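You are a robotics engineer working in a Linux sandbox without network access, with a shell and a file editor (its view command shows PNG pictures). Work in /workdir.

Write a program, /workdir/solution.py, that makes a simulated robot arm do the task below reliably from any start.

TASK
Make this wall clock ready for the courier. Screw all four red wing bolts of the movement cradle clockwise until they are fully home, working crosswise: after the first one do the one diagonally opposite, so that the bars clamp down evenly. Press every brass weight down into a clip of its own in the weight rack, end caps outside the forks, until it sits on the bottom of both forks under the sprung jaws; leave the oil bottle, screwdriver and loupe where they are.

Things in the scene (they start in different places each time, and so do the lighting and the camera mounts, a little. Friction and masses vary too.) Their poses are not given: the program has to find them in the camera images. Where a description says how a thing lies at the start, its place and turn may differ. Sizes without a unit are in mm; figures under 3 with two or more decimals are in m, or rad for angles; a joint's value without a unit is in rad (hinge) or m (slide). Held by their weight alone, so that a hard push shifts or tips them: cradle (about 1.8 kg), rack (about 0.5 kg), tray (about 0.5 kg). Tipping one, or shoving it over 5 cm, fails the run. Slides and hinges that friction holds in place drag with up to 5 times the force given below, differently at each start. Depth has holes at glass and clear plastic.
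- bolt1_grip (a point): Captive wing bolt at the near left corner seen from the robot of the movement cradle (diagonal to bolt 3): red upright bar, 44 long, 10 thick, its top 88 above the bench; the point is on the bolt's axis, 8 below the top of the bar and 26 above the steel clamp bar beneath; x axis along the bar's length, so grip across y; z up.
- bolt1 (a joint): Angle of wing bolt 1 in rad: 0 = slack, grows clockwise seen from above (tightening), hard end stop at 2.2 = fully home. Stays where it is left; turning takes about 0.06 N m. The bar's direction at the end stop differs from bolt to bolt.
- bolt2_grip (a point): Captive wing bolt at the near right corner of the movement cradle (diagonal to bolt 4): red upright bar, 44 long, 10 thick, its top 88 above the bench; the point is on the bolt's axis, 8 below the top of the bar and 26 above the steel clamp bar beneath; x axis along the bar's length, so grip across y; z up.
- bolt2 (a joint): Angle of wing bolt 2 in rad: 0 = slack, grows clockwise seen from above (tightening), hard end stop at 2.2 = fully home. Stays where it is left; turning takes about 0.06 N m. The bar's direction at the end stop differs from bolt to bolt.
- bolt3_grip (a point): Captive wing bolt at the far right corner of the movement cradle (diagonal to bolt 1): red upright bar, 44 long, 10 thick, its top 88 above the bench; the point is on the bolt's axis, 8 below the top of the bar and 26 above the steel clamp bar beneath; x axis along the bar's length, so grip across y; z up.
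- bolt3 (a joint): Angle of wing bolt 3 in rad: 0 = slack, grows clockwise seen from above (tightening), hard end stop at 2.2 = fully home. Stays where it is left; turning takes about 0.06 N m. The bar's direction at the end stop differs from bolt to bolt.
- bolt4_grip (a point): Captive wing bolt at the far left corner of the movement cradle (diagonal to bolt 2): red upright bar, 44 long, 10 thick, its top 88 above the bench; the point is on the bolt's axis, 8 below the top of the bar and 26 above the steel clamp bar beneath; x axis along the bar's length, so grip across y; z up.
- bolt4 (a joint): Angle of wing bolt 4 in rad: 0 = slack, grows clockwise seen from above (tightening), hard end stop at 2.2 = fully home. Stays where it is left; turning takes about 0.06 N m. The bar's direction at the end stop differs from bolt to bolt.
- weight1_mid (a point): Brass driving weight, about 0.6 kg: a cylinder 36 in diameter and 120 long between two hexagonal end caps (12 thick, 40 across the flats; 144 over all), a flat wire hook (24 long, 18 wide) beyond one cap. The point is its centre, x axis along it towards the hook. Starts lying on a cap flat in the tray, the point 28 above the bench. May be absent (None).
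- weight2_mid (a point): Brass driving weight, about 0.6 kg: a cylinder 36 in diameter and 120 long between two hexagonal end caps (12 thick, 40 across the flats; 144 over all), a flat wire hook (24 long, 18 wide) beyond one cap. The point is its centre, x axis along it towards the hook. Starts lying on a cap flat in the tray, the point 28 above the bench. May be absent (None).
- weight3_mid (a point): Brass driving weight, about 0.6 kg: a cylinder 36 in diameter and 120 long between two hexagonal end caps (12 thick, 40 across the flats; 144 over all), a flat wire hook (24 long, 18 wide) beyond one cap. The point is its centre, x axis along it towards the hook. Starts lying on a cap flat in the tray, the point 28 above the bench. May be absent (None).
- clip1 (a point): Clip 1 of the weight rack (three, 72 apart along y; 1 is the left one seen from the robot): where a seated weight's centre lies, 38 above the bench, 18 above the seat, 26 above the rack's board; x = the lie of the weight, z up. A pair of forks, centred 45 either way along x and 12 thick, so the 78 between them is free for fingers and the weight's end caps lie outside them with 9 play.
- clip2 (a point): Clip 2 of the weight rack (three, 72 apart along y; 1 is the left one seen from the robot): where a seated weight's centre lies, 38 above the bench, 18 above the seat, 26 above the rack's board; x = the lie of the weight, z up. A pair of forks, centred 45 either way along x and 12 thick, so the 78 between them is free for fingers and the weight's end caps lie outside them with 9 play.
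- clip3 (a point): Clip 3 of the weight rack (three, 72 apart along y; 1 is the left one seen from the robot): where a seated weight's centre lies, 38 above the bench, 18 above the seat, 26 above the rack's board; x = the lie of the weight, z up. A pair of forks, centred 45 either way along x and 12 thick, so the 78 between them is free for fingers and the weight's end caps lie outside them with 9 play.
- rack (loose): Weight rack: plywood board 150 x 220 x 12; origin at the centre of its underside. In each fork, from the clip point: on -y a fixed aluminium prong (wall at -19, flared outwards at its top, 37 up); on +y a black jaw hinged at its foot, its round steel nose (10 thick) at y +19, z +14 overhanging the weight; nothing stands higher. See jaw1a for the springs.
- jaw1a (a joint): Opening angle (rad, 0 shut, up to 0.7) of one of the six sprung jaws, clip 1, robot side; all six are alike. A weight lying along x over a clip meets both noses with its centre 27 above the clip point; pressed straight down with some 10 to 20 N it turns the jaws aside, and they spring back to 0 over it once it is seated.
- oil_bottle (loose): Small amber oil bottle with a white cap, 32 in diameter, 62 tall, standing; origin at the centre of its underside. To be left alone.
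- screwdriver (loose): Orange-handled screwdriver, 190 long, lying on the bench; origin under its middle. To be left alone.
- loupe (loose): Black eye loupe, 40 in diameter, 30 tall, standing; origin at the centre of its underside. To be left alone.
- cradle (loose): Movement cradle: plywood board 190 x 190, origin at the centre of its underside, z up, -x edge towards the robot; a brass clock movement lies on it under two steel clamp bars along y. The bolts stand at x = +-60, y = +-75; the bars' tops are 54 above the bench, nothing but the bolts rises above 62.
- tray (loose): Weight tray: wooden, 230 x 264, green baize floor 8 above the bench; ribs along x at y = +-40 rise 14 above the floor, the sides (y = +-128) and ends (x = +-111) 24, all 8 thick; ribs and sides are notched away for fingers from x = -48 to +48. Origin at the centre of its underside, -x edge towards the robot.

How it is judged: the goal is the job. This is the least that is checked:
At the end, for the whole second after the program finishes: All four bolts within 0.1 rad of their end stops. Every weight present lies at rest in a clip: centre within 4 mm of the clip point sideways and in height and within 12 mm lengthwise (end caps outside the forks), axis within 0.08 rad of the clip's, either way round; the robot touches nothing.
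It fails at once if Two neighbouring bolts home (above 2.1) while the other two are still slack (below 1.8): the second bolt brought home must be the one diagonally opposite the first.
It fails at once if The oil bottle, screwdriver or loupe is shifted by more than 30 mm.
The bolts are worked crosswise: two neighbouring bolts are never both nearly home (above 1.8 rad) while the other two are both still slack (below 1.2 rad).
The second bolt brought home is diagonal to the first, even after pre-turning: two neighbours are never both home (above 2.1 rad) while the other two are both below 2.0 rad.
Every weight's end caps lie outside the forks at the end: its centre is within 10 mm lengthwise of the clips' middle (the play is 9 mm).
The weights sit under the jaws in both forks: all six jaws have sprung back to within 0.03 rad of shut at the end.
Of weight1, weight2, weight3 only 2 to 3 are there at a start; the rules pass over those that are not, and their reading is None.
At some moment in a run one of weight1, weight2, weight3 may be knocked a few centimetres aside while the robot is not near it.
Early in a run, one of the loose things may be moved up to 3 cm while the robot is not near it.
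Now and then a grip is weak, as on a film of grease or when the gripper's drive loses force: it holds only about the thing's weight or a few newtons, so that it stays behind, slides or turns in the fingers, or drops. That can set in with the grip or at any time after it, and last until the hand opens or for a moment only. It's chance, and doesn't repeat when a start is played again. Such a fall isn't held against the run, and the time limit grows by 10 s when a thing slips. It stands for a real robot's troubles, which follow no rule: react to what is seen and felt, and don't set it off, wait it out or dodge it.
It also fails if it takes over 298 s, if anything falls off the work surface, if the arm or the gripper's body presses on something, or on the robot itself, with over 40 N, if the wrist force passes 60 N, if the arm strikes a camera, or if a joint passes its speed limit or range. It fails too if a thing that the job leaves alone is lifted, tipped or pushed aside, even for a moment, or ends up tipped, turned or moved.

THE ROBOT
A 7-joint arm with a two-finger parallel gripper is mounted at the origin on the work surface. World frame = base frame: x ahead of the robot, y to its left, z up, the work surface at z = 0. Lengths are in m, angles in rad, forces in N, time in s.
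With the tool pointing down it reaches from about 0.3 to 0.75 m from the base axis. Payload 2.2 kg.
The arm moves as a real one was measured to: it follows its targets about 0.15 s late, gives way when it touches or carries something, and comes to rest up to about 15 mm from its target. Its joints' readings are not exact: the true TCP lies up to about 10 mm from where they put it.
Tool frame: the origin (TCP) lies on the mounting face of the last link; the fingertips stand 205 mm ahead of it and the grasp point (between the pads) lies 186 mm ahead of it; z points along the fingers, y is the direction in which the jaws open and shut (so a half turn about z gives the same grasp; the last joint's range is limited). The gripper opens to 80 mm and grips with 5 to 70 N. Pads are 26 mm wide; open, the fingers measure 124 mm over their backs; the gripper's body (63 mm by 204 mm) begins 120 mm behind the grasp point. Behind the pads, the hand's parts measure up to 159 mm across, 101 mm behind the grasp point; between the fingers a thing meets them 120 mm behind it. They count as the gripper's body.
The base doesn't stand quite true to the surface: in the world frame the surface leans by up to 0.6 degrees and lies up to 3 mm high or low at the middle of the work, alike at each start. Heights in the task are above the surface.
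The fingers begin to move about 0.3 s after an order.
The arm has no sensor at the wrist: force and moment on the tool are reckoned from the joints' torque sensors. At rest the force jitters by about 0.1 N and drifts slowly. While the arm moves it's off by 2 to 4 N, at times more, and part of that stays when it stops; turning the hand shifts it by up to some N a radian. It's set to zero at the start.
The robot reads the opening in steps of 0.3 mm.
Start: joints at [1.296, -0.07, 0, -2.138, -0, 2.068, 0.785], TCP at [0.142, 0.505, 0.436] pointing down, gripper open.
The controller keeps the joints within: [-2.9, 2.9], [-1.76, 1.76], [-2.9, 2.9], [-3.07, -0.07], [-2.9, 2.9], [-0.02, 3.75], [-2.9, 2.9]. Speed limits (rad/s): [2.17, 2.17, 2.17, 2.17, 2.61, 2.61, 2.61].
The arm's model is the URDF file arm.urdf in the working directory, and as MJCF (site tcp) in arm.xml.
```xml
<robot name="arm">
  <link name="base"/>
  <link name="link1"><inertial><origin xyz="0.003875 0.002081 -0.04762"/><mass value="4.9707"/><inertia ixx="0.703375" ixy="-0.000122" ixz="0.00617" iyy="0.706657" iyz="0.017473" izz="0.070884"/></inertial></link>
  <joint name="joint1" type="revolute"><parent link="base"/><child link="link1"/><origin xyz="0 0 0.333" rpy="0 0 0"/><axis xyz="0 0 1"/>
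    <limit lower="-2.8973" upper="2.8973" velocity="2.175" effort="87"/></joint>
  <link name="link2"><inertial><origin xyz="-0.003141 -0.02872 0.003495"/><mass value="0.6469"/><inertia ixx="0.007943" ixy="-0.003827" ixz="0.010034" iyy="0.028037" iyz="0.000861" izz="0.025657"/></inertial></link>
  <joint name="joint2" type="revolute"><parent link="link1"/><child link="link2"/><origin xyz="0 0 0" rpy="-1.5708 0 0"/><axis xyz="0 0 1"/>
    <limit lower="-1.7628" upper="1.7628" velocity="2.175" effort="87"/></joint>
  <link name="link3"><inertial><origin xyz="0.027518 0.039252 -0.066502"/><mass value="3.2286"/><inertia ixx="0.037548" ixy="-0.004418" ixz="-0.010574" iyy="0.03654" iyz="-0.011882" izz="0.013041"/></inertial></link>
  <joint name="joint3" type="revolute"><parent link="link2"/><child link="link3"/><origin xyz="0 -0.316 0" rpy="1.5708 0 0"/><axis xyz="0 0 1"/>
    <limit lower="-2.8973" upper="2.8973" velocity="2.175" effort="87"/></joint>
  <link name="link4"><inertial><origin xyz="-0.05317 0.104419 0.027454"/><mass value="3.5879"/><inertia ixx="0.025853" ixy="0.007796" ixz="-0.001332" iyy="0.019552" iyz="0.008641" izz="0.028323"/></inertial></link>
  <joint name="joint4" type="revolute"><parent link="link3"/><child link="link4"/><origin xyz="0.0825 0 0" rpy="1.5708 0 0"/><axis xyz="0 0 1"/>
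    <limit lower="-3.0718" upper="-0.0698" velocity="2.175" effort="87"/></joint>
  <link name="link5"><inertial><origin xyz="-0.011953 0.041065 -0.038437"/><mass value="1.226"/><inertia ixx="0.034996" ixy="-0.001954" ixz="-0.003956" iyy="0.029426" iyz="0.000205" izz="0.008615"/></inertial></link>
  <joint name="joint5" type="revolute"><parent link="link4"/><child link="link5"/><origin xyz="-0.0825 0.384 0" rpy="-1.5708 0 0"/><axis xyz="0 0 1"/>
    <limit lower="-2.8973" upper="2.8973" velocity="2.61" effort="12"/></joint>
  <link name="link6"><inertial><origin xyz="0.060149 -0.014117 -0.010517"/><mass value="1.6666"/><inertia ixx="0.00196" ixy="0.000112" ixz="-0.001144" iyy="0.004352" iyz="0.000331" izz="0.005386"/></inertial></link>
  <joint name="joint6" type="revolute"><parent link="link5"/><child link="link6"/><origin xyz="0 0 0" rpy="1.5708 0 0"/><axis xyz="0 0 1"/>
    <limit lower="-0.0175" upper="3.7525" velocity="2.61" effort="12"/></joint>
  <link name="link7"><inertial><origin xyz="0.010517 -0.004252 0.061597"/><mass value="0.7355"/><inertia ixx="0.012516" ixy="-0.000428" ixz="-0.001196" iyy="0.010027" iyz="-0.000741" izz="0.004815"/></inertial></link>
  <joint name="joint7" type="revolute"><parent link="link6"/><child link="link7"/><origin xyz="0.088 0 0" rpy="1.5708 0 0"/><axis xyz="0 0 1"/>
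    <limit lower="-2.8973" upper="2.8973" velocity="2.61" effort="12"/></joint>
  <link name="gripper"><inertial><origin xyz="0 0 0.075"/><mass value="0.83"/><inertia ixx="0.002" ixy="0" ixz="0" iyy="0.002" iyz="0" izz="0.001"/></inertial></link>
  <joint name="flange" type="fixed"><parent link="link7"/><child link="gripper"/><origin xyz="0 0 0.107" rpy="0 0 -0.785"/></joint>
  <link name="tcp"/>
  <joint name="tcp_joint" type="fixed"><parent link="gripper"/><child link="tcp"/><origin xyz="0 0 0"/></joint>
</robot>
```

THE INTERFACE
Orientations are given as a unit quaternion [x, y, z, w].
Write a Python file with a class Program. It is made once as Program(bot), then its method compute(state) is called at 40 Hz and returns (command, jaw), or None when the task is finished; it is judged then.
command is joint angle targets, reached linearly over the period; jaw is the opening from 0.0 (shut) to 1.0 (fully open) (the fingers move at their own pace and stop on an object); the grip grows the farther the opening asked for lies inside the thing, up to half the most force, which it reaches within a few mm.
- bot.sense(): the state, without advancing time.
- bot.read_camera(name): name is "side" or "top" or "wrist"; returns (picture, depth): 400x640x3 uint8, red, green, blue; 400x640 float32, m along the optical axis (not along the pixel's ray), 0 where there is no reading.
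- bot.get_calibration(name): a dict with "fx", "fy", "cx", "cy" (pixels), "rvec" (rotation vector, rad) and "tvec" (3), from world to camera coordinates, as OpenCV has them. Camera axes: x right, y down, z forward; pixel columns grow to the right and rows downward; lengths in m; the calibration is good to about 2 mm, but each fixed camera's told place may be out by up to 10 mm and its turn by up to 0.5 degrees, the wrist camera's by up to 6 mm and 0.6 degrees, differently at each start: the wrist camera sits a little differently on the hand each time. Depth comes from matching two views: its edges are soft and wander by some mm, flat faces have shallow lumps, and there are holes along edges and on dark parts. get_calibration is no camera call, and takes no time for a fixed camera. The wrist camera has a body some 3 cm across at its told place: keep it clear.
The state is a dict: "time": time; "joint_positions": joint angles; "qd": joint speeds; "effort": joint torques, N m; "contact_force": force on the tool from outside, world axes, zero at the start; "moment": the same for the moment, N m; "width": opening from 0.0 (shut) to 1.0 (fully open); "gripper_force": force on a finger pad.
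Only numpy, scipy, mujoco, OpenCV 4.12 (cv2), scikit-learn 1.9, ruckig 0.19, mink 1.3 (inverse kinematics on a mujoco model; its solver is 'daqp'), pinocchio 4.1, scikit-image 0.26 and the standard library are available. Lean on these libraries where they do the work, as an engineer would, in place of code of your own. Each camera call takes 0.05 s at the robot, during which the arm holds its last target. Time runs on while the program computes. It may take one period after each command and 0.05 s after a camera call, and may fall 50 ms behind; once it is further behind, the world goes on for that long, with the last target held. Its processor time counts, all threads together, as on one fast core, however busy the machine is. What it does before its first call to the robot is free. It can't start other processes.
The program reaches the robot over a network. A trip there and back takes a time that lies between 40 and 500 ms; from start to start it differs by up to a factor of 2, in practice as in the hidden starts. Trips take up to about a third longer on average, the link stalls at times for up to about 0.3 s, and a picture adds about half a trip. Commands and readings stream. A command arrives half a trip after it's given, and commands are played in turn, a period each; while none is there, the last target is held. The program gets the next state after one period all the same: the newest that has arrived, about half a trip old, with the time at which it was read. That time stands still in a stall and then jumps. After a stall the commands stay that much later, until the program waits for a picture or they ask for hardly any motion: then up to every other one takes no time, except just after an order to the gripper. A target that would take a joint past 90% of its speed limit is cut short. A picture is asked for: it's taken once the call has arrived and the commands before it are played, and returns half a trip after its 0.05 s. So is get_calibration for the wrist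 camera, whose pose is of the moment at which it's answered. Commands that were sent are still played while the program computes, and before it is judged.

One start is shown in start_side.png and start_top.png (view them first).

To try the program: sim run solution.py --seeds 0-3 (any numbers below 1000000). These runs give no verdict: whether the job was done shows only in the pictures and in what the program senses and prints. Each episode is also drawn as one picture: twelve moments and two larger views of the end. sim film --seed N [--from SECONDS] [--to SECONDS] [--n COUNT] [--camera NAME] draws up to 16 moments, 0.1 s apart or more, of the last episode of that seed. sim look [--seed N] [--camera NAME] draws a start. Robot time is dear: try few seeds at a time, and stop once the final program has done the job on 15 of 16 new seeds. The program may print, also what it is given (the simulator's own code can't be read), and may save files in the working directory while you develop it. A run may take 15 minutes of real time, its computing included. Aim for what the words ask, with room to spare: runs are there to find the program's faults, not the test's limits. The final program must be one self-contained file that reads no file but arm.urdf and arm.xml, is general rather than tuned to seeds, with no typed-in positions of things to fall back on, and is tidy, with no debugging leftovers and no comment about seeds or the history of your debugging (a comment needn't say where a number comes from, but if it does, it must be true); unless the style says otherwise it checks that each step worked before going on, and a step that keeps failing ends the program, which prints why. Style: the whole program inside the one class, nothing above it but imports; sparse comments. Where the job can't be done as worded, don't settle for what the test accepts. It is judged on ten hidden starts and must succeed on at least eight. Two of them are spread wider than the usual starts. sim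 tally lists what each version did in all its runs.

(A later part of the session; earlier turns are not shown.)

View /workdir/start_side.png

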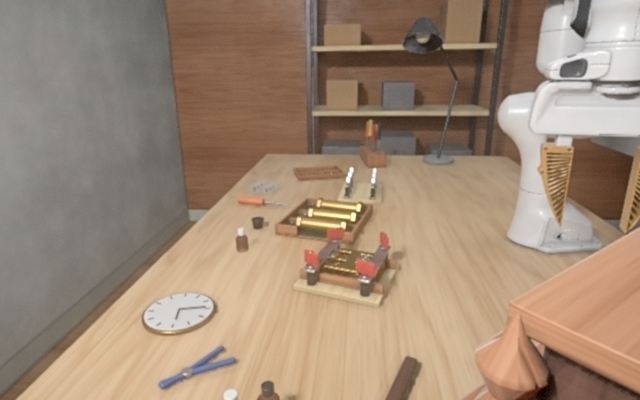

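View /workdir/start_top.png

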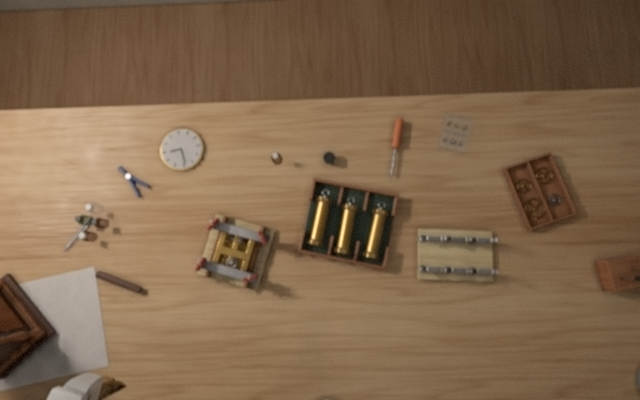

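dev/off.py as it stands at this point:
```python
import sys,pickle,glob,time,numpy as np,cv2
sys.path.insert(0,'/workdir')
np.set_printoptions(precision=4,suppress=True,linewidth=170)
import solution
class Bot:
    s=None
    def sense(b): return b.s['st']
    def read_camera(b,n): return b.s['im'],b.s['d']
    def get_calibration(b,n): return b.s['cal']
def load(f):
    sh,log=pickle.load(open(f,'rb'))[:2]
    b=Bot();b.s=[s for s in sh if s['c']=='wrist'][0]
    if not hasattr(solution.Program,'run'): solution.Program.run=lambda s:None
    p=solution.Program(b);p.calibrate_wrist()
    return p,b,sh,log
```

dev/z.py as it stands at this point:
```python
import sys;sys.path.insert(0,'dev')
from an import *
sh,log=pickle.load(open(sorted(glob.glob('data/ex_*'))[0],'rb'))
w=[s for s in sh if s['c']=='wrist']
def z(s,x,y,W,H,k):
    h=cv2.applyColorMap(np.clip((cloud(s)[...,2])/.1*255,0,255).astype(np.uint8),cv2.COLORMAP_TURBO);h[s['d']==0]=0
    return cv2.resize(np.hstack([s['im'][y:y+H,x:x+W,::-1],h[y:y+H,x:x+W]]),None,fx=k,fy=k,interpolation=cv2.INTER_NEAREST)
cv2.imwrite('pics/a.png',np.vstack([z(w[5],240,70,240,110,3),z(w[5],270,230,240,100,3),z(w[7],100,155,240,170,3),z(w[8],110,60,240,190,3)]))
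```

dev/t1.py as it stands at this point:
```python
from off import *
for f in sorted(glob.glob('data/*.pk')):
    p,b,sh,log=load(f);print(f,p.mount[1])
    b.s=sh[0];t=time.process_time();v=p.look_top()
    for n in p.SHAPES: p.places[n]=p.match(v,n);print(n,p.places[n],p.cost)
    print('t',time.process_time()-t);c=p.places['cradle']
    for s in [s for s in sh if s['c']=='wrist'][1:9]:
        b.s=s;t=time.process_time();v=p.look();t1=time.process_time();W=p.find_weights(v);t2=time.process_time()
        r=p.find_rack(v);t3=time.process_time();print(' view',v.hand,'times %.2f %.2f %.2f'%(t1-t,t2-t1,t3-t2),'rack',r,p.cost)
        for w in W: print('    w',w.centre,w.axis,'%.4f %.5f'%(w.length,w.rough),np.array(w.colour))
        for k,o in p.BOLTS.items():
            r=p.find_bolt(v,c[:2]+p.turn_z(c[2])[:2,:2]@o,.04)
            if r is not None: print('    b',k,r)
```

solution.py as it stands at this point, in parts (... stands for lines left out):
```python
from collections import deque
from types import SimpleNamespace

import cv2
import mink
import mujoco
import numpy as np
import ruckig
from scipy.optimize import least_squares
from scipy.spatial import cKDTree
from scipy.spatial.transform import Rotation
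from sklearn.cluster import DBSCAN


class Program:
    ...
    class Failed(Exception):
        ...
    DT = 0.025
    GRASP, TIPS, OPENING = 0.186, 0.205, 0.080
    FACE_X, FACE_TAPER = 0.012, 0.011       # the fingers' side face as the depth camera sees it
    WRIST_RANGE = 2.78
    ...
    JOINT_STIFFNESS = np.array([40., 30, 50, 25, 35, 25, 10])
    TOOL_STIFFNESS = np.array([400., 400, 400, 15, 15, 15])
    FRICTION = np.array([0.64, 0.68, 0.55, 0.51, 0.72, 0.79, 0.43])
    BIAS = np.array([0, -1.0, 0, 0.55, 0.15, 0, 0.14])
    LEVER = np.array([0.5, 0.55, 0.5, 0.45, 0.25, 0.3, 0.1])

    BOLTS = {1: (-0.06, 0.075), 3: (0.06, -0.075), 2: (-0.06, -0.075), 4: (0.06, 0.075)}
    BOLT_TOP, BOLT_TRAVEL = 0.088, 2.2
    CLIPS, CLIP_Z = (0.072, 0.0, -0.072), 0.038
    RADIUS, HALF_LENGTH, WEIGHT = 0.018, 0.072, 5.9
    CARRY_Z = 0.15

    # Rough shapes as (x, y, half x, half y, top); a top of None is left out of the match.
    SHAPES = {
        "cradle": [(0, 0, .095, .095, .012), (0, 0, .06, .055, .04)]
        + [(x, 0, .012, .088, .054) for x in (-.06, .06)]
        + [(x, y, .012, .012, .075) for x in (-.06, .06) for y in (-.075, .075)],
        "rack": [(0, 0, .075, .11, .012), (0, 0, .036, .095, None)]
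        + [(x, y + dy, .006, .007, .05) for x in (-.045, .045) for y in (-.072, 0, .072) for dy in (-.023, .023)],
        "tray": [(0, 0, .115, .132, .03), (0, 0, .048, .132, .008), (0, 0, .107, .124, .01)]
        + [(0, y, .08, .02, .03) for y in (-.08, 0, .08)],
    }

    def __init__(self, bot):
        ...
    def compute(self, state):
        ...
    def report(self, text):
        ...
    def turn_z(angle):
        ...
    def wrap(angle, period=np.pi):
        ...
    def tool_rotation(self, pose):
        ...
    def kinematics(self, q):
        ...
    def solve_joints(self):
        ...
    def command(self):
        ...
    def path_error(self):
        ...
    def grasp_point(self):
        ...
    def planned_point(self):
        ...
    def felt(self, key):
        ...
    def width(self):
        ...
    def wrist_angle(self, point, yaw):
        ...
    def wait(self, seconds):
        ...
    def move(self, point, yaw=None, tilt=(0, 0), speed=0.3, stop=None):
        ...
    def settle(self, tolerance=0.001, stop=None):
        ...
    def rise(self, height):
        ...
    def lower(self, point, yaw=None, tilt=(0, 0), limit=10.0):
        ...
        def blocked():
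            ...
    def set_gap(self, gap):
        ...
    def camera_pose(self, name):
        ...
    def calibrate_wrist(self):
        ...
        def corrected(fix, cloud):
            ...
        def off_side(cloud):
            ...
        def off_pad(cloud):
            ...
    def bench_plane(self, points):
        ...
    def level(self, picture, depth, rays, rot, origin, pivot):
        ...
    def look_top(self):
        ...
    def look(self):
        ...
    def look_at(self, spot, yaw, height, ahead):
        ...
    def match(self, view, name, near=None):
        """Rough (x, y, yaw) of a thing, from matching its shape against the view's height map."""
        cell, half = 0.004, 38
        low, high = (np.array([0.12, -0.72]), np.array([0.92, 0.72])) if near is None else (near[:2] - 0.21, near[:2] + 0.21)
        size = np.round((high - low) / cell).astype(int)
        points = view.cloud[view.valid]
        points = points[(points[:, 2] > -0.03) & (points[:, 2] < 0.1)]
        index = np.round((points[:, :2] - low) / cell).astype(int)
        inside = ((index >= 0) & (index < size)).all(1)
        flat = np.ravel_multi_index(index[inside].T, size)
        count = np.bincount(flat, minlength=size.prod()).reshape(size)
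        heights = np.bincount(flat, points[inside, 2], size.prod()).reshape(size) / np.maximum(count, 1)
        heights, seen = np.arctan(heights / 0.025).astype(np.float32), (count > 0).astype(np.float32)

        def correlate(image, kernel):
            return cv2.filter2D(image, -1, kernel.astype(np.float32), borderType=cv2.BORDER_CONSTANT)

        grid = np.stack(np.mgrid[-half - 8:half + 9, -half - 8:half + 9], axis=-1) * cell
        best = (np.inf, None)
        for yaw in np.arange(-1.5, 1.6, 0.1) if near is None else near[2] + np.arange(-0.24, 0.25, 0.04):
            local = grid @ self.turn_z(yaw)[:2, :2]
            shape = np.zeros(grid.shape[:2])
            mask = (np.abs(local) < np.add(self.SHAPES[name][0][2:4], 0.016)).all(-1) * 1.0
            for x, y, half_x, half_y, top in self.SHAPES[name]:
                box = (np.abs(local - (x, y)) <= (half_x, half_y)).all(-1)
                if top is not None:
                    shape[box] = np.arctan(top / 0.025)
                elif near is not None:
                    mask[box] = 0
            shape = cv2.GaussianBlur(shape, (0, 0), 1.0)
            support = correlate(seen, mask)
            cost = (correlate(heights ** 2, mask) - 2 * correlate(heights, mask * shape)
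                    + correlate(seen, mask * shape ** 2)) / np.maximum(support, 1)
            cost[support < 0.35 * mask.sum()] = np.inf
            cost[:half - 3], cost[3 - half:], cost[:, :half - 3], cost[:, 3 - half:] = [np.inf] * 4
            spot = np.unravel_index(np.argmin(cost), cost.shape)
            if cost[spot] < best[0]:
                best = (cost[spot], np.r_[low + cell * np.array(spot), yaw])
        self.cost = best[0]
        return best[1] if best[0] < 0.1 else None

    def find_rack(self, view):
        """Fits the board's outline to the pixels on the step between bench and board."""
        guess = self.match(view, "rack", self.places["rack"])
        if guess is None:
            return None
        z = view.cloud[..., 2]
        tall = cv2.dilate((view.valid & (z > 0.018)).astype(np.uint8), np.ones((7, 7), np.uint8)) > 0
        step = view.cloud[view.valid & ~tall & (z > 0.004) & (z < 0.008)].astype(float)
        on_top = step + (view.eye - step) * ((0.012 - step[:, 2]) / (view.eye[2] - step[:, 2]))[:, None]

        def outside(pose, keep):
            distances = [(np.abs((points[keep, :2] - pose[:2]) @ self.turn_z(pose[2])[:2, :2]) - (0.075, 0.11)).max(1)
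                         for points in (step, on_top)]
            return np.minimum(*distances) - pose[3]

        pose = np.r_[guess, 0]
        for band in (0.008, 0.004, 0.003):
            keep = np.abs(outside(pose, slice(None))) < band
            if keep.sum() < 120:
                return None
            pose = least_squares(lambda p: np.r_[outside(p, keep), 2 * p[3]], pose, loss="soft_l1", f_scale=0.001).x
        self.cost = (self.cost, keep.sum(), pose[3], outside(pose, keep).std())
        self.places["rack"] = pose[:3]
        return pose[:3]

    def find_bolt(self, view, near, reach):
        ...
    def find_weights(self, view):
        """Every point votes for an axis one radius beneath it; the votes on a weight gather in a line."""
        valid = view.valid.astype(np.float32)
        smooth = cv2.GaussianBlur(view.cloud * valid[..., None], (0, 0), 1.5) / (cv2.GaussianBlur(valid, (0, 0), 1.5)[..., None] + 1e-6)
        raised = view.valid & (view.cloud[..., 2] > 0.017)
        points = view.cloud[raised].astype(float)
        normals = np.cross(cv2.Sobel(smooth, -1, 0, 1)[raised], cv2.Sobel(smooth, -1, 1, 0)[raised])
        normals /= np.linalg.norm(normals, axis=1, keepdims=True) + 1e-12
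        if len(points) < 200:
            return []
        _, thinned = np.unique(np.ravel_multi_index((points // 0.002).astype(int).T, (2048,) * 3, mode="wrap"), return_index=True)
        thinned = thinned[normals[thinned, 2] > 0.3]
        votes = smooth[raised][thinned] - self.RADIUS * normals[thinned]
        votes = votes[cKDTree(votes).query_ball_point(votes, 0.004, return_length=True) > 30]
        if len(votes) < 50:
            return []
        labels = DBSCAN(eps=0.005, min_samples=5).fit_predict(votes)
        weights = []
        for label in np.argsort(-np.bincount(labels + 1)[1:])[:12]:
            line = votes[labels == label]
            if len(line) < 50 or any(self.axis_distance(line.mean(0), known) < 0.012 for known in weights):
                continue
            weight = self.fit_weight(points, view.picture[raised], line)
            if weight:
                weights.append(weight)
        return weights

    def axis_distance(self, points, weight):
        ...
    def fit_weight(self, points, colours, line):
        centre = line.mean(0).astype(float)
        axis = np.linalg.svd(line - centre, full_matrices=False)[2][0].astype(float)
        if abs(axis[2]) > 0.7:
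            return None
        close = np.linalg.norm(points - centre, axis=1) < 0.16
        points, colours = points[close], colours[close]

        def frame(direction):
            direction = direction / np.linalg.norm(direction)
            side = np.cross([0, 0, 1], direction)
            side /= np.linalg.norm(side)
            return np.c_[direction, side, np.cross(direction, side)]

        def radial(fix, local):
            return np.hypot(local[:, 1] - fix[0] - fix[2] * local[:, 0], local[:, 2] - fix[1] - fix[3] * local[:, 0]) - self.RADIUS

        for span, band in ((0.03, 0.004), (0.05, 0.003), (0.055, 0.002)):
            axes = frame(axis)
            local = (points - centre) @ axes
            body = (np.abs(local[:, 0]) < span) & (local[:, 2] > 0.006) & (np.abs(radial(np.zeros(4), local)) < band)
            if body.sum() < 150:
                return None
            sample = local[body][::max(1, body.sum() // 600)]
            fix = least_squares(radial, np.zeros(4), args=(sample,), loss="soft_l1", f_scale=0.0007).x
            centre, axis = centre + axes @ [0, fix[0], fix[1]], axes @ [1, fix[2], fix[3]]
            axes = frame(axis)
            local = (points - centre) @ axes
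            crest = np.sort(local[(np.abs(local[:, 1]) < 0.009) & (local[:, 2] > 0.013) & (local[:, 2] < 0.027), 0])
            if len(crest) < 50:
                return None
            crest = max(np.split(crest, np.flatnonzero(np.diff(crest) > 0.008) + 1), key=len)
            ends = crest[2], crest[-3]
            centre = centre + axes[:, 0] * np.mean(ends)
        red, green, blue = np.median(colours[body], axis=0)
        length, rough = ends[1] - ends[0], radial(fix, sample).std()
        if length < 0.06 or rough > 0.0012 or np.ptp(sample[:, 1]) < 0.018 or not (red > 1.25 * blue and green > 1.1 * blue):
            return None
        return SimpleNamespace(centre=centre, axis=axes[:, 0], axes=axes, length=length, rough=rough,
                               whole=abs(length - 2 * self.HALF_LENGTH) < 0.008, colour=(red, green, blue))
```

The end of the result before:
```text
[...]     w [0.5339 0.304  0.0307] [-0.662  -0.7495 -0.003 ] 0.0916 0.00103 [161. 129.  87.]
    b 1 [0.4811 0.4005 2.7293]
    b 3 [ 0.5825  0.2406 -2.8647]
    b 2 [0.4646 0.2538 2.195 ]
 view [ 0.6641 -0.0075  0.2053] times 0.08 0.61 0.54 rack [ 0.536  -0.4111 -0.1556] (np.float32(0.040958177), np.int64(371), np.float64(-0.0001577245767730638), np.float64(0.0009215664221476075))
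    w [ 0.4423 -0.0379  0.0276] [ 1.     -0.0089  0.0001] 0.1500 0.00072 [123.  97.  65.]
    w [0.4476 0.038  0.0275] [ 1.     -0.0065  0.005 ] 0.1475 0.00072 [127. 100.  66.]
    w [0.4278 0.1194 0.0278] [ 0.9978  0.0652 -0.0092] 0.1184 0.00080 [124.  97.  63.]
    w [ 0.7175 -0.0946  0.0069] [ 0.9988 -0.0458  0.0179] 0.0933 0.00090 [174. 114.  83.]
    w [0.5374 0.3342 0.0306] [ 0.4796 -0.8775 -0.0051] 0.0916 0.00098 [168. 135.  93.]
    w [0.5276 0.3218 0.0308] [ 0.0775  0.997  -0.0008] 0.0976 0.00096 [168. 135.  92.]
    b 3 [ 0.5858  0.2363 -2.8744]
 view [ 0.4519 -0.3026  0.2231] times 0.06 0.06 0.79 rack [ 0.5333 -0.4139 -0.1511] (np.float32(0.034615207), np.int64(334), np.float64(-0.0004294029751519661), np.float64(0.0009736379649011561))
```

```bash
cd /workdir; cat > dev/z.py <<'E'
from off import *
p,b,sh,log=load(sorted(glob.glob('data/ex*.pk'))[1])
w=[s for s in sh if s['c']=='wrist'];o=[]
for i in (2,6):
    b.s=w[i];v=p.look();h=cv2.applyColorMap(np.clip(v.cloud[...,2]/.1*255,0,255).astype(np.uint8),cv2.COLORMAP_TURBO);h[~v.valid]=0
    o.append(np.hstack([v.picture[...,::-1],h]))
cv2.imwrite('pics/a.png',np.vstack(o))
import cProfile
b.s=sh[0];v=p.look_top();cProfile.run("p.match(v,'rack')",sort='tottime')
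E
python dev/z.py | head -16
```

View /workdir/pics/a.png

```text
         2401 function calls in 2.543 seconds

   Ordered by: internal time

   ncalls  tottime  percall  cumtime  percall filename:lineno(function)
      124    2.305    0.019    2.305    0.019 {filter2D}
        1    0.137    0.137    2.543    2.543 solution.py:331(match)
      499    0.084    0.000    0.084    0.000 {method 'reduce' of 'numpy.ufunc' objects}
       31    0.005    0.000    0.005    0.000 {GaussianBlur}
      128    0.003    0.000    0.003    0.000 {method 'astype' of 'numpy.ndarray' objects}
      124    0.002    0.000    2.309    0.019 solution.py:345(correlate)
       31    0.002    0.000    0.002    0.000 solution.py:96(turn_z)
      466    0.001    0.000    0.084    0.000 {method 'all' of 'numpy.ndarray' objects}
       31    0.001    0.000    0.001    0.000 {method 'argmin' of 'numpy.ndarray' objects}
        2    0.001    0.000    0.001    0.000 {method 'round' of 'numpy.ndarray' objects}
      466    0.000    0.000    0.083    0.000 _methods.py:66(_all)
```

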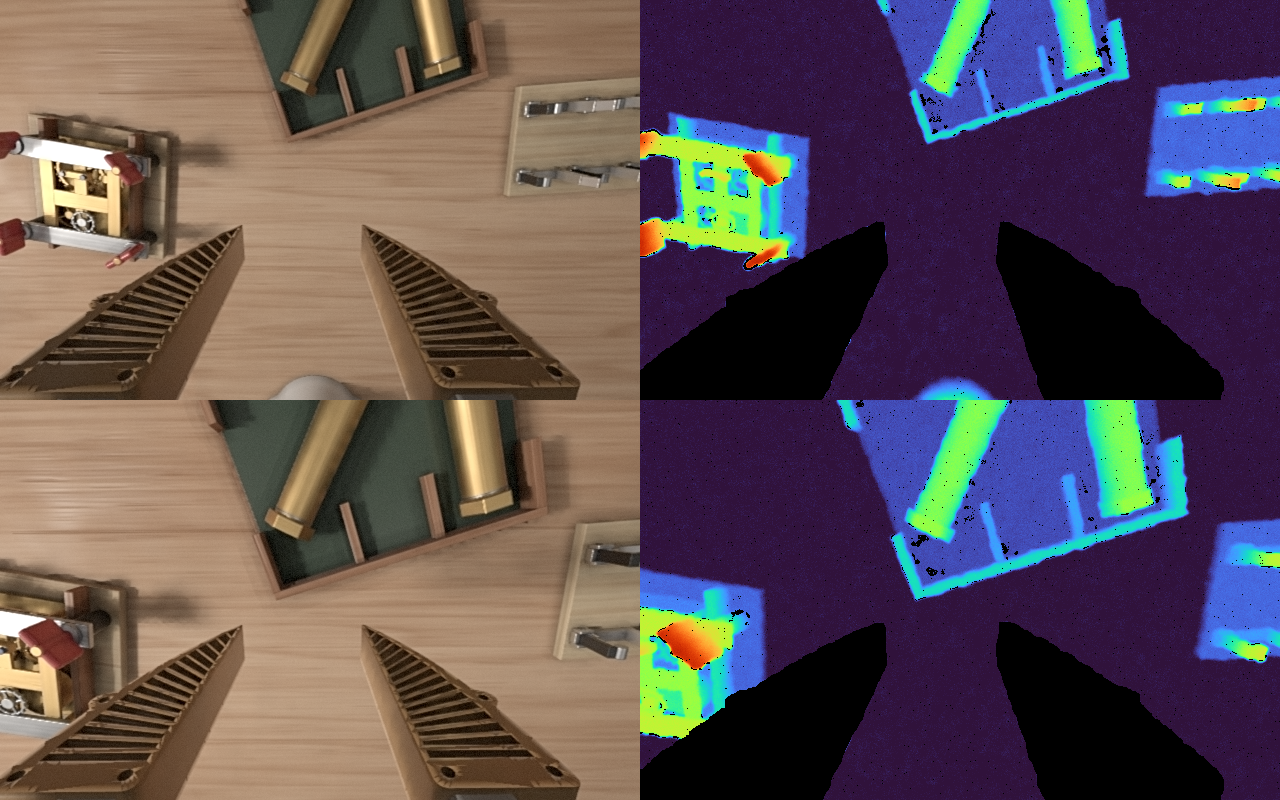

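```bash
cd /workdir; python - <<'E'
s=open('solution.py').read()
a=s.index("        def correlate(image");b=s.index("    def find_rack")
s=s[:a]+'''        spectra = [fft.rfft2(image) for image in (seen, heights, heights ** 2)]
        grid = np.stack(np.mgrid[-half:half + 1, -half:half + 1], axis=-1) * cell
        best = (0.13, None)
        for yaw in np.arange(-1.5, 1.6, 0.1) if near is None else near[2] + np.arange(-0.24, 0.25, 0.04):
            x, y = np.moveaxis(grid @ self.turn_z(yaw)[:2, :2], -1, 0)
            shape = np.zeros(x.shape, np.float32)
            for box_x, box_y, half_x, half_y, top in self.SHAPES[name]:
                shape[(np.abs(x - box_x) <= half_x) & (np.abs(y - box_y) <= half_y)] = np.arctan(top / 0.025)
            shape = cv2.GaussianBlur(shape, (0, 0), 1.0)
            half_x, half_y = self.SHAPES[name][0][2:4]
            mask = (np.abs(x) < half_x + 0.016) & (np.abs(y) < half_y + 0.016)
            if name == "rack" and near is not None:
                mask &= (np.abs(x) > 0.036) | (np.abs(y) > 0.095)      # weights may lie here
            kernels = [fft.rfft2(mask * shape ** power, size).conj() for power in range(3)]
            spots = np.s_[:size[0] - 2 * half, :size[1] - 2 * half]
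            support = fft.irfft2(spectra[0] * kernels[0], size)[spots]
            cost = fft.irfft2(spectra[2] * kernels[0] - 2 * spectra[1] * kernels[1] + spectra[0] * kernels[2], size)[spots]
            cost = np.where(support > 0.35 * mask.sum(), cost / np.maximum(support, 1), np.inf)
            spot = np.unravel_index(np.argmin(cost), cost.shape)
            if cost[spot] < best[0]:
                best = (cost[spot], np.r_[low + cell * np.add(spot, half), yaw])
        self.cost = best[0]
        return best[1]

'''+s[b:]
s=s.replace("cell, half = 0.004, 38","cell, half = 0.004, 47")
s=s.replace("(np.array([0.12, -0.72]), np.array([0.92, 0.72])) if near is None else (near[:2] - 0.21, near[:2] + 0.21)","(np.array([0.07, -0.8]), np.array([0.97, 0.8])) if near is None else (near[:2] - 0.25, near[:2] + 0.25)")
s=s.replace("from scipy.optimize","from scipy import fft\nfrom scipy.optimize")
s=s.replace(", (0, 0, .036, .095, None)]","]").replace("; a top of None is left out of the match.",".")
s=s.replace('''        raised = view.valid & (view.cloud[..., 2] > 0.017)
''','''        cradle = self.places["cradle"]
        on_cradle = np.abs((view.cloud[..., :2] - cradle[:2]) @ self.turn_z(cradle[2])[:2, :2]).max(-1) < 0.095
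        raised = view.valid & (view.cloud[..., 2] > 0.017) & ~on_cradle
''')
s=s.replace("if abs(axis[2]) > 0.7:","if abs(axis[2]) > 0.7 or centre[2] < 0.014:")
s+='''
    # ---------------------------------------------------------------- bolts

    def tighten_bolts(self):
        bolts = {}
        for attempt in range(3):
            cradle = self.places["cradle"]
            view = yield from self.look_at(cradle, np.arctan2(cradle[1], cradle[0]), 0.24 + 0.02 * attempt, 0.085)
            cradle = self.match(view, "cradle", cradle)
            if cradle is None:
                continue
            self.places["cradle"] = cradle
            bolts = {number: self.find_bolt(view, cradle[:2] + self.turn_z(cradle[2])[:2, :2] @ offset, 0.025)
                     for number, offset in self.BOLTS.items()}
            if all(bolt is not None for bolt in bolts.values()):
                break
        else:
            raise self.Failed("can't make out the cradle's four bolts")
        for number, bolt in bolts.items():
            yield from self.tighten(number, bolt)

    def tighten(self, number, bolt):
        hover = self.BOLT_TOP + 0.041
        turned = 0.0
        for _ in range(5):
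            self.gap = 0.04
            # Of the two grasps, the one that leaves the wrist room for the whole travel.
            yaw = self.wrist_angle(bolt, self.wrap(self.wrist_angle(bolt, bolt[2]) + 1.15) - 1.15)
            yield from self.move(np.r_[bolt[:2], hover], yaw)
            yield from self.settle(0.003)
            seen = self.find_bolt(self.look(), bolt, 0.045)
            if seen is None:
                continue
            yaw += self.wrap(seen[2] - yaw)
            moved, bolt = np.linalg.norm(seen[:2] - bolt[:2]), seen
            if moved > 0.012 or abs(self.wrist_angle(bolt, yaw)) > self.WRIST_RANGE + 0.05:
                continue
            yield from self.move(np.r_[bolt[:2], hover - 0.008], yaw)
            yield from self.settle(0.003)
            home, angle = False, 0.0
            if (yield from self.lower(np.r_[bolt[:2], self.BOLT_TOP - 0.003])):
                self.servo = False
                yield from self.set_gap(0.0)
                if 0.007 < self.width() < 0.014:
                    home, angle = yield from self.turn_to_stop()
                yield from self.set_gap(0.04)
                self.servo = True
            yield from self.rise(hover)
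            yield from self.settle(0.004)
            turned += angle
            seen = self.find_bolt(self.look(), bolt, 0.045)
            self.report(f"bolt {number}: {bolt} -> {seen}, {home}, {angle:.3f}")
            if seen is None:
                continue
            lag, bolt = self.wrap(seen[2] - (bolt[2] - angle)), seen
            if home and abs(lag) < 0.2:
                self.report(f"bolt {number} is home after {turned - lag:.2f} rad")
                return
        raise self.Failed(f"bolt {number} won't go home")

    def turn_to_stop(self):
        """Turns the gripped bolt clockwise. Returns whether the end stop was felt, and the angle turned."""
        start_yaw, start_width = self.pose[3], self.width()
        start = self.state["joint_positions"][6]
        angles, torques = [0.0], [self.felt("moment")[2]]
        home = False
        while self.q[6] < self.WRIST_RANGE + 0.05:
            self.pose[3] -= 0.3 * self.DT
            yield
            angle = self.state["joint_positions"][6] - start
            angles.append(angle)
            torques.append(self.state["moment"][2])
            # The torque reading drifts as the hand turns, so it is compared with that of a moment ago.
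            back = angle - np.array(angles)
            earlier = np.array(torques)[(back > 0.05) & (back < 0.25)]
            running = np.median(earlier) if angle > 0.12 and len(earlier) else torques[0] + 0.25
            if np.mean(torques[-3:]) - running > 0.4:
                home = True
                break
            if self.width() > start_width + 0.005:
                break
        yield from self.wait(0.5)
        angle = self.state["joint_positions"][6] - start
        self.pose[3] = start_yaw - angle + 0.01
        return home, angle

    # ---------------------------------------------------------------- weights

    def clip_of(self, weight, rack):
        """Index of the clip that the weight is seated in, or None."""
        rot = self.turn_z(rack[2])
        x, y, z = (weight.centre - np.r_[rack[:2], self.CLIP_Z]) @ rot
        clip = np.argmin(np.abs(np.subtract(self.CLIPS, y)))
        seated = (abs(y - self.CLIPS[clip]) < 0.005 and abs(z) < 0.003 and abs(x) < (0.011 if weight.whole else 0.04)
                  and np.linalg.norm((weight.axis @ rot)[1:]) < 0.06)
        return clip if seated else None

    def survey_rack(self):
        """The free clips, and any weights around the rack that aren't seated."""
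        for attempt in range(3):
            rack = self.places["rack"]
            view = yield from self.look_at(rack, rack[2], 0.17 + 0.03 * attempt, 0.075)
            rack = self.find_rack(view)
            if rack is not None:
                weights = self.find_weights(view)
                clips = [self.clip_of(weight, rack) for weight in weights]
                for w, c in zip(weights, clips):
                    self.report(f"  rack {rack} {self.cost} clip {c} {(w.centre - np.r_[rack[:2], self.CLIP_Z]) @ self.turn_z(rack[2]) * 1000} {w.axis @ self.turn_z(rack[2])} {w.length:.4f}")
                return ([clip for clip in range(3) if clip not in clips],
                        [weight for weight, clip in zip(weights, clips) if clip is None and self.on_rack(weight, 0.06)])
        raise self.Failed("can't make out the rack")

    def on_rack(self, weight, margin):
        rack = self.places["rack"]
        return (np.abs((weight.centre[:2] - rack[:2]) @ self.turn_z(rack[2])[:2, :2]) < np.add((0.075, 0.11), margin)).all()

    def survey(self, spot, height):
        """The weights that lie around a spot, away from the rack."""
        view = yield from self.look_at(spot, np.arctan2(spot[1], spot[0]), height, 0.09)
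        weights = [weight for weight in self.find_weights(view)
                   if not self.on_rack(weight, 0.0) and 0.28 < np.linalg.norm(weight.centre[:2]) < 0.8]
        return sorted(weights, key=lambda weight: (self.plan_grasp(view, weight).clutter > 10,
                                                   np.linalg.norm(weight.centre[:2] - self.places["rack"][:2])))

    def plan_grasp(self, view, weight):
        """The grasp near the weight's middle whose fingers have the least in their way."""
        axes = weight.axes * (1 if weight.axis[:2] @ weight.centre[:2] > 0 else (-1, -1, 1))
        points = view.cloud[view.valid]
        points = points[np.linalg.norm(points - weight.centre, axis=1) < 0.12]
        local = (points[self.axis_distance(points, weight) > self.RADIUS + 0.005] - weight.centre) @ axes
        local = local[(np.abs(local[:, 0]) < 0.04) & (local[:, 2] > -0.02)]
        options = []
        for along in (0, 0.007, -0.007, 0.014, -0.014):
            for reach in (0.013, 0.009, 0.005):
                for gap in (0.056, 0.05, 0.045):
                    height, out = local[:, 2] + reach, np.abs(local[:, 1]) - gap / 2
                    clutter = np.sum((np.abs(local[:, 0] - along) < 0.016) & (height > -0.003)
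                                     & (out < 0.009 + 0.4 * np.maximum(height, 0)))
                    cost = clutter + 1500 * abs(along) + 2500 * (0.013 - reach) + 1000 * (0.056 - gap)
                    options.append((cost, clutter, along, reach, gap))
        _, clutter, along, reach, gap = min(options)
        up = axes[:, 2]
        return SimpleNamespace(point=weight.centre + axes @ [along, 0, self.TIPS - self.GRASP - reach], up=up, gap=gap,
                               yaw=np.arctan2(axes[1, 0], axes[0, 0]), tilt=np.array([-up[1], up[0]]), clutter=clutter)

    def holding(self):
        return 0.031 < self.width() < 0.042

    def pick(self, weight):
        """Lifts a weight. Returns where it was grasped, or None if it isn't in the hand."""
        self.gap = 0.06
        for attempt in range(3):
            yaw = np.arctan2(weight.axis[1], weight.axis[0])
            bearing = np.arctan2(weight.centre[1], weight.centre[0])
            view = yield from self.look_at(weight.centre, bearing + self.wrap(yaw - bearing), 0.13 + 0.03 * attempt, 0.05)
            seen = min(self.find_weights(view), key=lambda other: np.linalg.norm(other.centre - weight.centre), default=None)
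            if seen is None or np.linalg.norm(seen.centre - weight.centre) > 0.07:
                return None
            weight = seen
            if weight.whole:
                break
        else:
            return None
        grasp = self.plan_grasp(view, weight)
        self.report(f"  weight {weight.centre} {weight.axis} {weight.length:.4f} grasp {grasp.point - weight.centre} {grasp.gap} {grasp.clutter}")
        self.gap = grasp.gap
        yield from self.move(grasp.point + (0.075 if self.on_rack(weight, 0.03) else 0.045) * grasp.up, grasp.yaw, grasp.tilt)
        yield from self.settle(0.002)
        if (yield from self.lower(grasp.point, tilt=grasp.tilt, limit=12.0)):
            self.servo = False
            yield from self.set_gap(0.0)
            self.servo = True
            if self.holding():
                self.lift = self.WEIGHT
                yield from self.move(grasp.point + 0.03 * grasp.up, tilt=grasp.tilt, speed=0.06)
        if not self.holding():
            self.lift = 0.0
            yield from self.set_gap(grasp.gap)
        yield from self.rise(0.12)
        return grasp if self.holding() else None

    def release(self):
        self.servo, self.lift = False, 0.0
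        yield from self.set_gap(0.05)
        self.servo = True
        yield from self.rise(0.12)

    def place(self, clip):
        """Carries the held weight to a clip and presses it in. Returns False if it is still in the hand."""
        for attempt in range(3):
            rack = self.places["rack"]
            rot = self.turn_z(rack[2])
            spot = np.r_[rack[:2], 0] + rot @ [-0.06, self.CLIPS[clip] * 0.6, self.CARRY_Z + 0.015 * attempt]
            if (yield from self.move(spot, rack[2], speed=0.25, stop=lambda: not self.holding())):
                yield from self.settle(0.003)
            if not self.holding():
                return True
            view = self.look()
            rack = self.find_rack(view)
            held = [weight for weight in self.find_weights(view) if self.axis_distance(view.hand, weight) < 0.035]
            if rack is not None and held:
                break
        else:
            return False

        # The end beneath the camera tells where the weight lies lengthwise.
        weight = held[0]
        axis = weight.axis @ view.tool
        axis *= np.sign(axis[0])
        centre = (weight.centre - view.hand) @ view.tool + axis * (weight.length / 2 - self.HALF_LENGTH)
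        self.report(f"  held {centre * 1000} {axis} {weight.length:.4f} rack {rack} {self.cost}")
        if abs(axis[2]) > 0.3 or abs(centre[0]) > 0.022:
            return False
        rot = self.turn_z(rack[2])
        yaw, tilt = rack[2] + axis[1], -axis[2] * rot[:2, 1]
        seat = np.r_[rack[:2], self.CLIP_Z] + rot @ [0, self.CLIPS[clip] - 0.0005, 0]
        seat -= self.tool_rotation(np.r_[0, 0, 0, yaw, tilt]) @ centre
        yield from self.move(seat + [0, 0, 0.066], yaw, tilt)
        yield from self.settle(0.002)
        if self.holding() and (yield from self.lower(seat + [0, 0, 0.036], tilt=tilt)):
            yield from self.press(seat, tilt)
        elif self.holding():
            yield from self.rise(self.CARRY_Z)
            return False
        return True

    def press(self, seat, tilt):
        """Pushes the weight past the jaws until it is felt on the bottom of the forks."""
        self.servo = False
        rest = self.felt("contact_force")[2]

        def done():
            force = self.felt("contact_force")[2] - rest
            return force > 36 or not self.holding() or (force > 14 and self.grasp_point()[2] < seat[2] + 0.003)

        yield from self.move(seat - [0, 0, 0.04], tilt=tilt, speed=0.022, stop=done)
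        self.report(f"  pressed {(self.grasp_point() - seat) * 1000} {self.felt('contact_force')[2] - rest:.1f} lead {self.planned_point()[2] - seat[2]:.4f}")
        self.lift = 0.0
        yield from self.move(np.r_[seat[:2], self.grasp_point()[2] - 0.004], tilt=tilt, speed=0.08)

    def put_back(self, grasp):
        yield from self.move(np.r_[grasp.point[:2], self.CARRY_Z], grasp.yaw, speed=0.25)
        yield from self.settle(0.003)
        yield from self.lower(grasp.point, tilt=grasp.tilt, limit=7.0)

    def rack_weights(self):
        free, strays = yield from self.survey_rack()
        total, setbacks = 2, 0
        while free:
            loose = strays or (yield from self.survey(self.places["tray"], 0.2))
            if not loose and 3 - len(free) < total:
                for share in (0.5, 1.0, 0.0):
                    spot = share * self.places["rack"] + (1 - share) * self.places["tray"]
                    loose = loose or (yield from self.survey(spot, 0.3))
            total = min(3, max(total, 3 - len(free) + len(loose)))
            if not loose:
                if 3 - len(free) < total:
                    raise self.Failed("a weight is missing")
                break
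            before = len(free)
            grasp = yield from self.pick(loose[0])
            if grasp:
                if not (yield from self.place(free[0])):
                    yield from self.put_back(grasp)
                yield from self.release()
            if grasp or strays:
                free, strays = yield from self.survey_rack()
            if len(free) < before:
                self.report(f"{3 - len(free)} of {total} weights seated")
            else:
                setbacks += 1
                self.report("that weight isn't seated; trying again")
                if setbacks > 5:
                    raise self.Failed("a weight can't be brought into its clip")

    # ---------------------------------------------------------------- the job

    def locate(self):
        for _ in range(3):
            view = self.look_top()
            self.places = {name: self.match(view, name) for name in self.SHAPES}
            missing = [name for name, place in self.places.items() if place is None]
            if not missing:
                return
            yield from self.wait(0.5)
        raise self.Failed(f"can't find the {missing[0]}")

    def run(self):
        self.calibrate_wrist()
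        yield from self.locate()
        yield from self.tighten_bolts()
        yield from self.rack_weights()
        self.report("done")
'''
open('solution.py','w').write(s)
E
cat > dev/wrap.txt <<'E'


import pickle as _pk, time as _tm, traceback as _tb
np.set_printoptions(precision=4, suppress=True, linewidth=200)
_Base = Program
class _Bot:
    def __init__(s, b): s.b = b; s.shots = []; s.cal = {}
    def sense(s): return s.b.sense()
    def get_calibration(s, n):
        c = s.b.get_calibration(n); s.shots[-1]['cal'] = c; return c
    def read_camera(s, n):
        im, d = s.b.read_camera(n); s.shots.append(dict(c=n, im=im, d=d, st=s.b.sense(), places=dict(s.p.places))); return im, d
class Program(_Base):
    def __init__(s, bot):
        b = _Bot(bot); b.p = s; super().__init__(b); s.log = []
    def compute(s, st):
        try: r = super().compute(st)
        except Exception: print(_tb.format_exc()); r = None
        if r is None or st['time'] > 295:
            name = f'data/r_{int(_tm.time()*1000)}.pk'; print(name)
            _pk.dump((s.bot.shots, s.log), open(name, 'wb')); return None
        s.log.append((st, r[0], r[1], s.pose.copy(), s.q.copy(), s.trim.copy(), s.servo, s.grasp_point(), s.planned_point()))
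        return r
E
cat > dev/r.sh <<'E'
#!/bin/bash
cd /workdir; cat solution.py dev/wrap.txt $2 > dev/dev.py; sim run dev/dev.py --seeds $1
E
chmod +x dev/r.sh; python dev/t1.py | grep -v '    b' | head -30
```

```text
data/ex_1799217678385.pk [ 0.0814  0.0144 -0.1664]
cradle [ 0.418 -0.292  0.4  ] 0.046464924
rack [0.438 0.4   0.   ] 0.024668505
tray [0.586 0.064 0.3  ] 0.04220265
t 1.141022731
 view [0.4551 0.2977 0.2584] times 0.13 0.49 0.11 rack [ 0.4531  0.3791 -0.0389] (np.float32(0.028362747), np.int64(363), np.float64(0.00035073368433192754), np.float64(0.0009589561261338598))
    w [0.5771 0.1217 0.0284] [ 0.9815  0.1915 -0.0037] 0.1452 0.00076 [103.  78.  51.]
    w [ 0.6005 -0.0415  0.0282] [0.9575 0.2884 0.0018] 0.1445 0.00086 [102.  77.  52.]
    w [0.5858 0.0367 0.028 ] [0.9635 0.2678 0.0038] 0.1434 0.00085 [98. 74. 49.]
 view [ 0.455  -0.0038  0.2579] times 0.36 0.21 0.07 rack [ 0.4532  0.3766 -0.0322] (np.float32(0.04277099), np.int64(343), np.float64(0.00038239714298751054), np.float64(0.0009189557013979726))
    w [0.5783 0.1183 0.0281] [0.9806 0.196  0.0011] 0.1462 0.00077 [116.  87.  59.]
    w [0.5865 0.0334 0.0279] [0.9621 0.2727 0.0015] 0.1453 0.00079 [107.  81.  54.]
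    w [ 0.5979 -0.0457  0.0281] [ 0.9576  0.2881 -0.0044] 0.1364 0.00077 [110.  83.  55.]
 view [ 0.4498 -0.3056  0.2538] times 0.07 0.38 0.04 rack None 0.13
    w [ 0.5991 -0.0465  0.0281] [0.9596 0.2813 0.0008] 0.1445 0.00086 [110.  84.  56.]
    w [0.5857 0.0319 0.0279] [ 0.9619  0.2735 -0.0014] 0.1466 0.00090 [109.  83.  55.]
 view [ 0.4945 -0.3033  0.1444] times 0.08 0.34 0.05 rack None 0.13
    w [ 0.5783 -0.0507  0.0282] [ 0.9525  0.3044 -0.0072] 0.1006 0.00089 [109.  84.  56.]
 view [ 0.4942 -0.3029  0.1445] times 0.21 0.23 0.08 rack None 0.13
    w [ 0.5805 -0.0503  0.028 ] [ 0.9538  0.3003 -0.0061] 0.1072 0.00088 [136. 106.  72.]
 view [ 0.5015 -0.0027  0.1461] times 0.08 0.50 0.11 rack [ 0.4513  0.3785 -0.0346] (np.float32(0.045376725), np.int64(438), np.float64(0.00041585614702236383), np.float64(0.0008285177585414334))
    w [0.586  0.0359 0.028 ] [ 0.9643  0.2648 -0.001 ] 0.1483 0.00065 [118.  90.  60.]
    w [ 0.6008 -0.0421  0.0281] [ 0.9557  0.2945 -0.0022] 0.1459 0.00068 [122.  92.  62.]
    w [0.5761 0.1208 0.028 ] [0.9805 0.1966 0.0006] 0.1461 0.00072 [129.  98.  66.]
 view [0.5032 0.2984 0.1485] times 0.08 0.51 0.14 rack [ 0.4511  0.3807 -0.0343] (np.float32(0.038644888), np.int64(444), np.float64(0.0004995302198170984), np.float64(0.0007904638692292718))
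    w [0.5748 0.1228 0.0281] [0.9806 0.1958 0.0035] 0.1466 0.00073 [104.  78.  52.]
    w [0.5833 0.0375 0.028 ] [ 0.9635  0.2678 -0.001 ] 0.1468 0.00083 [103.  78.  52.]
 view [0.503  0.2998 0.1488] times 0.13 0.35 0.09 rack [ 0.4506  0.3818 -0.0372] (np.float32(0.039430812), np.int64(458), np.float64(0.0003036620187156371), np.float64(0.0006566376105453095))
    w [0.5358 0.1172 0.0283] [ 0.9839  0.1774 -0.0193] 0.0667 0.00089 [95. 73. 49.]
data/ex_1799217685496.pk [ 0.0826  0.0073 -0.1663]
```

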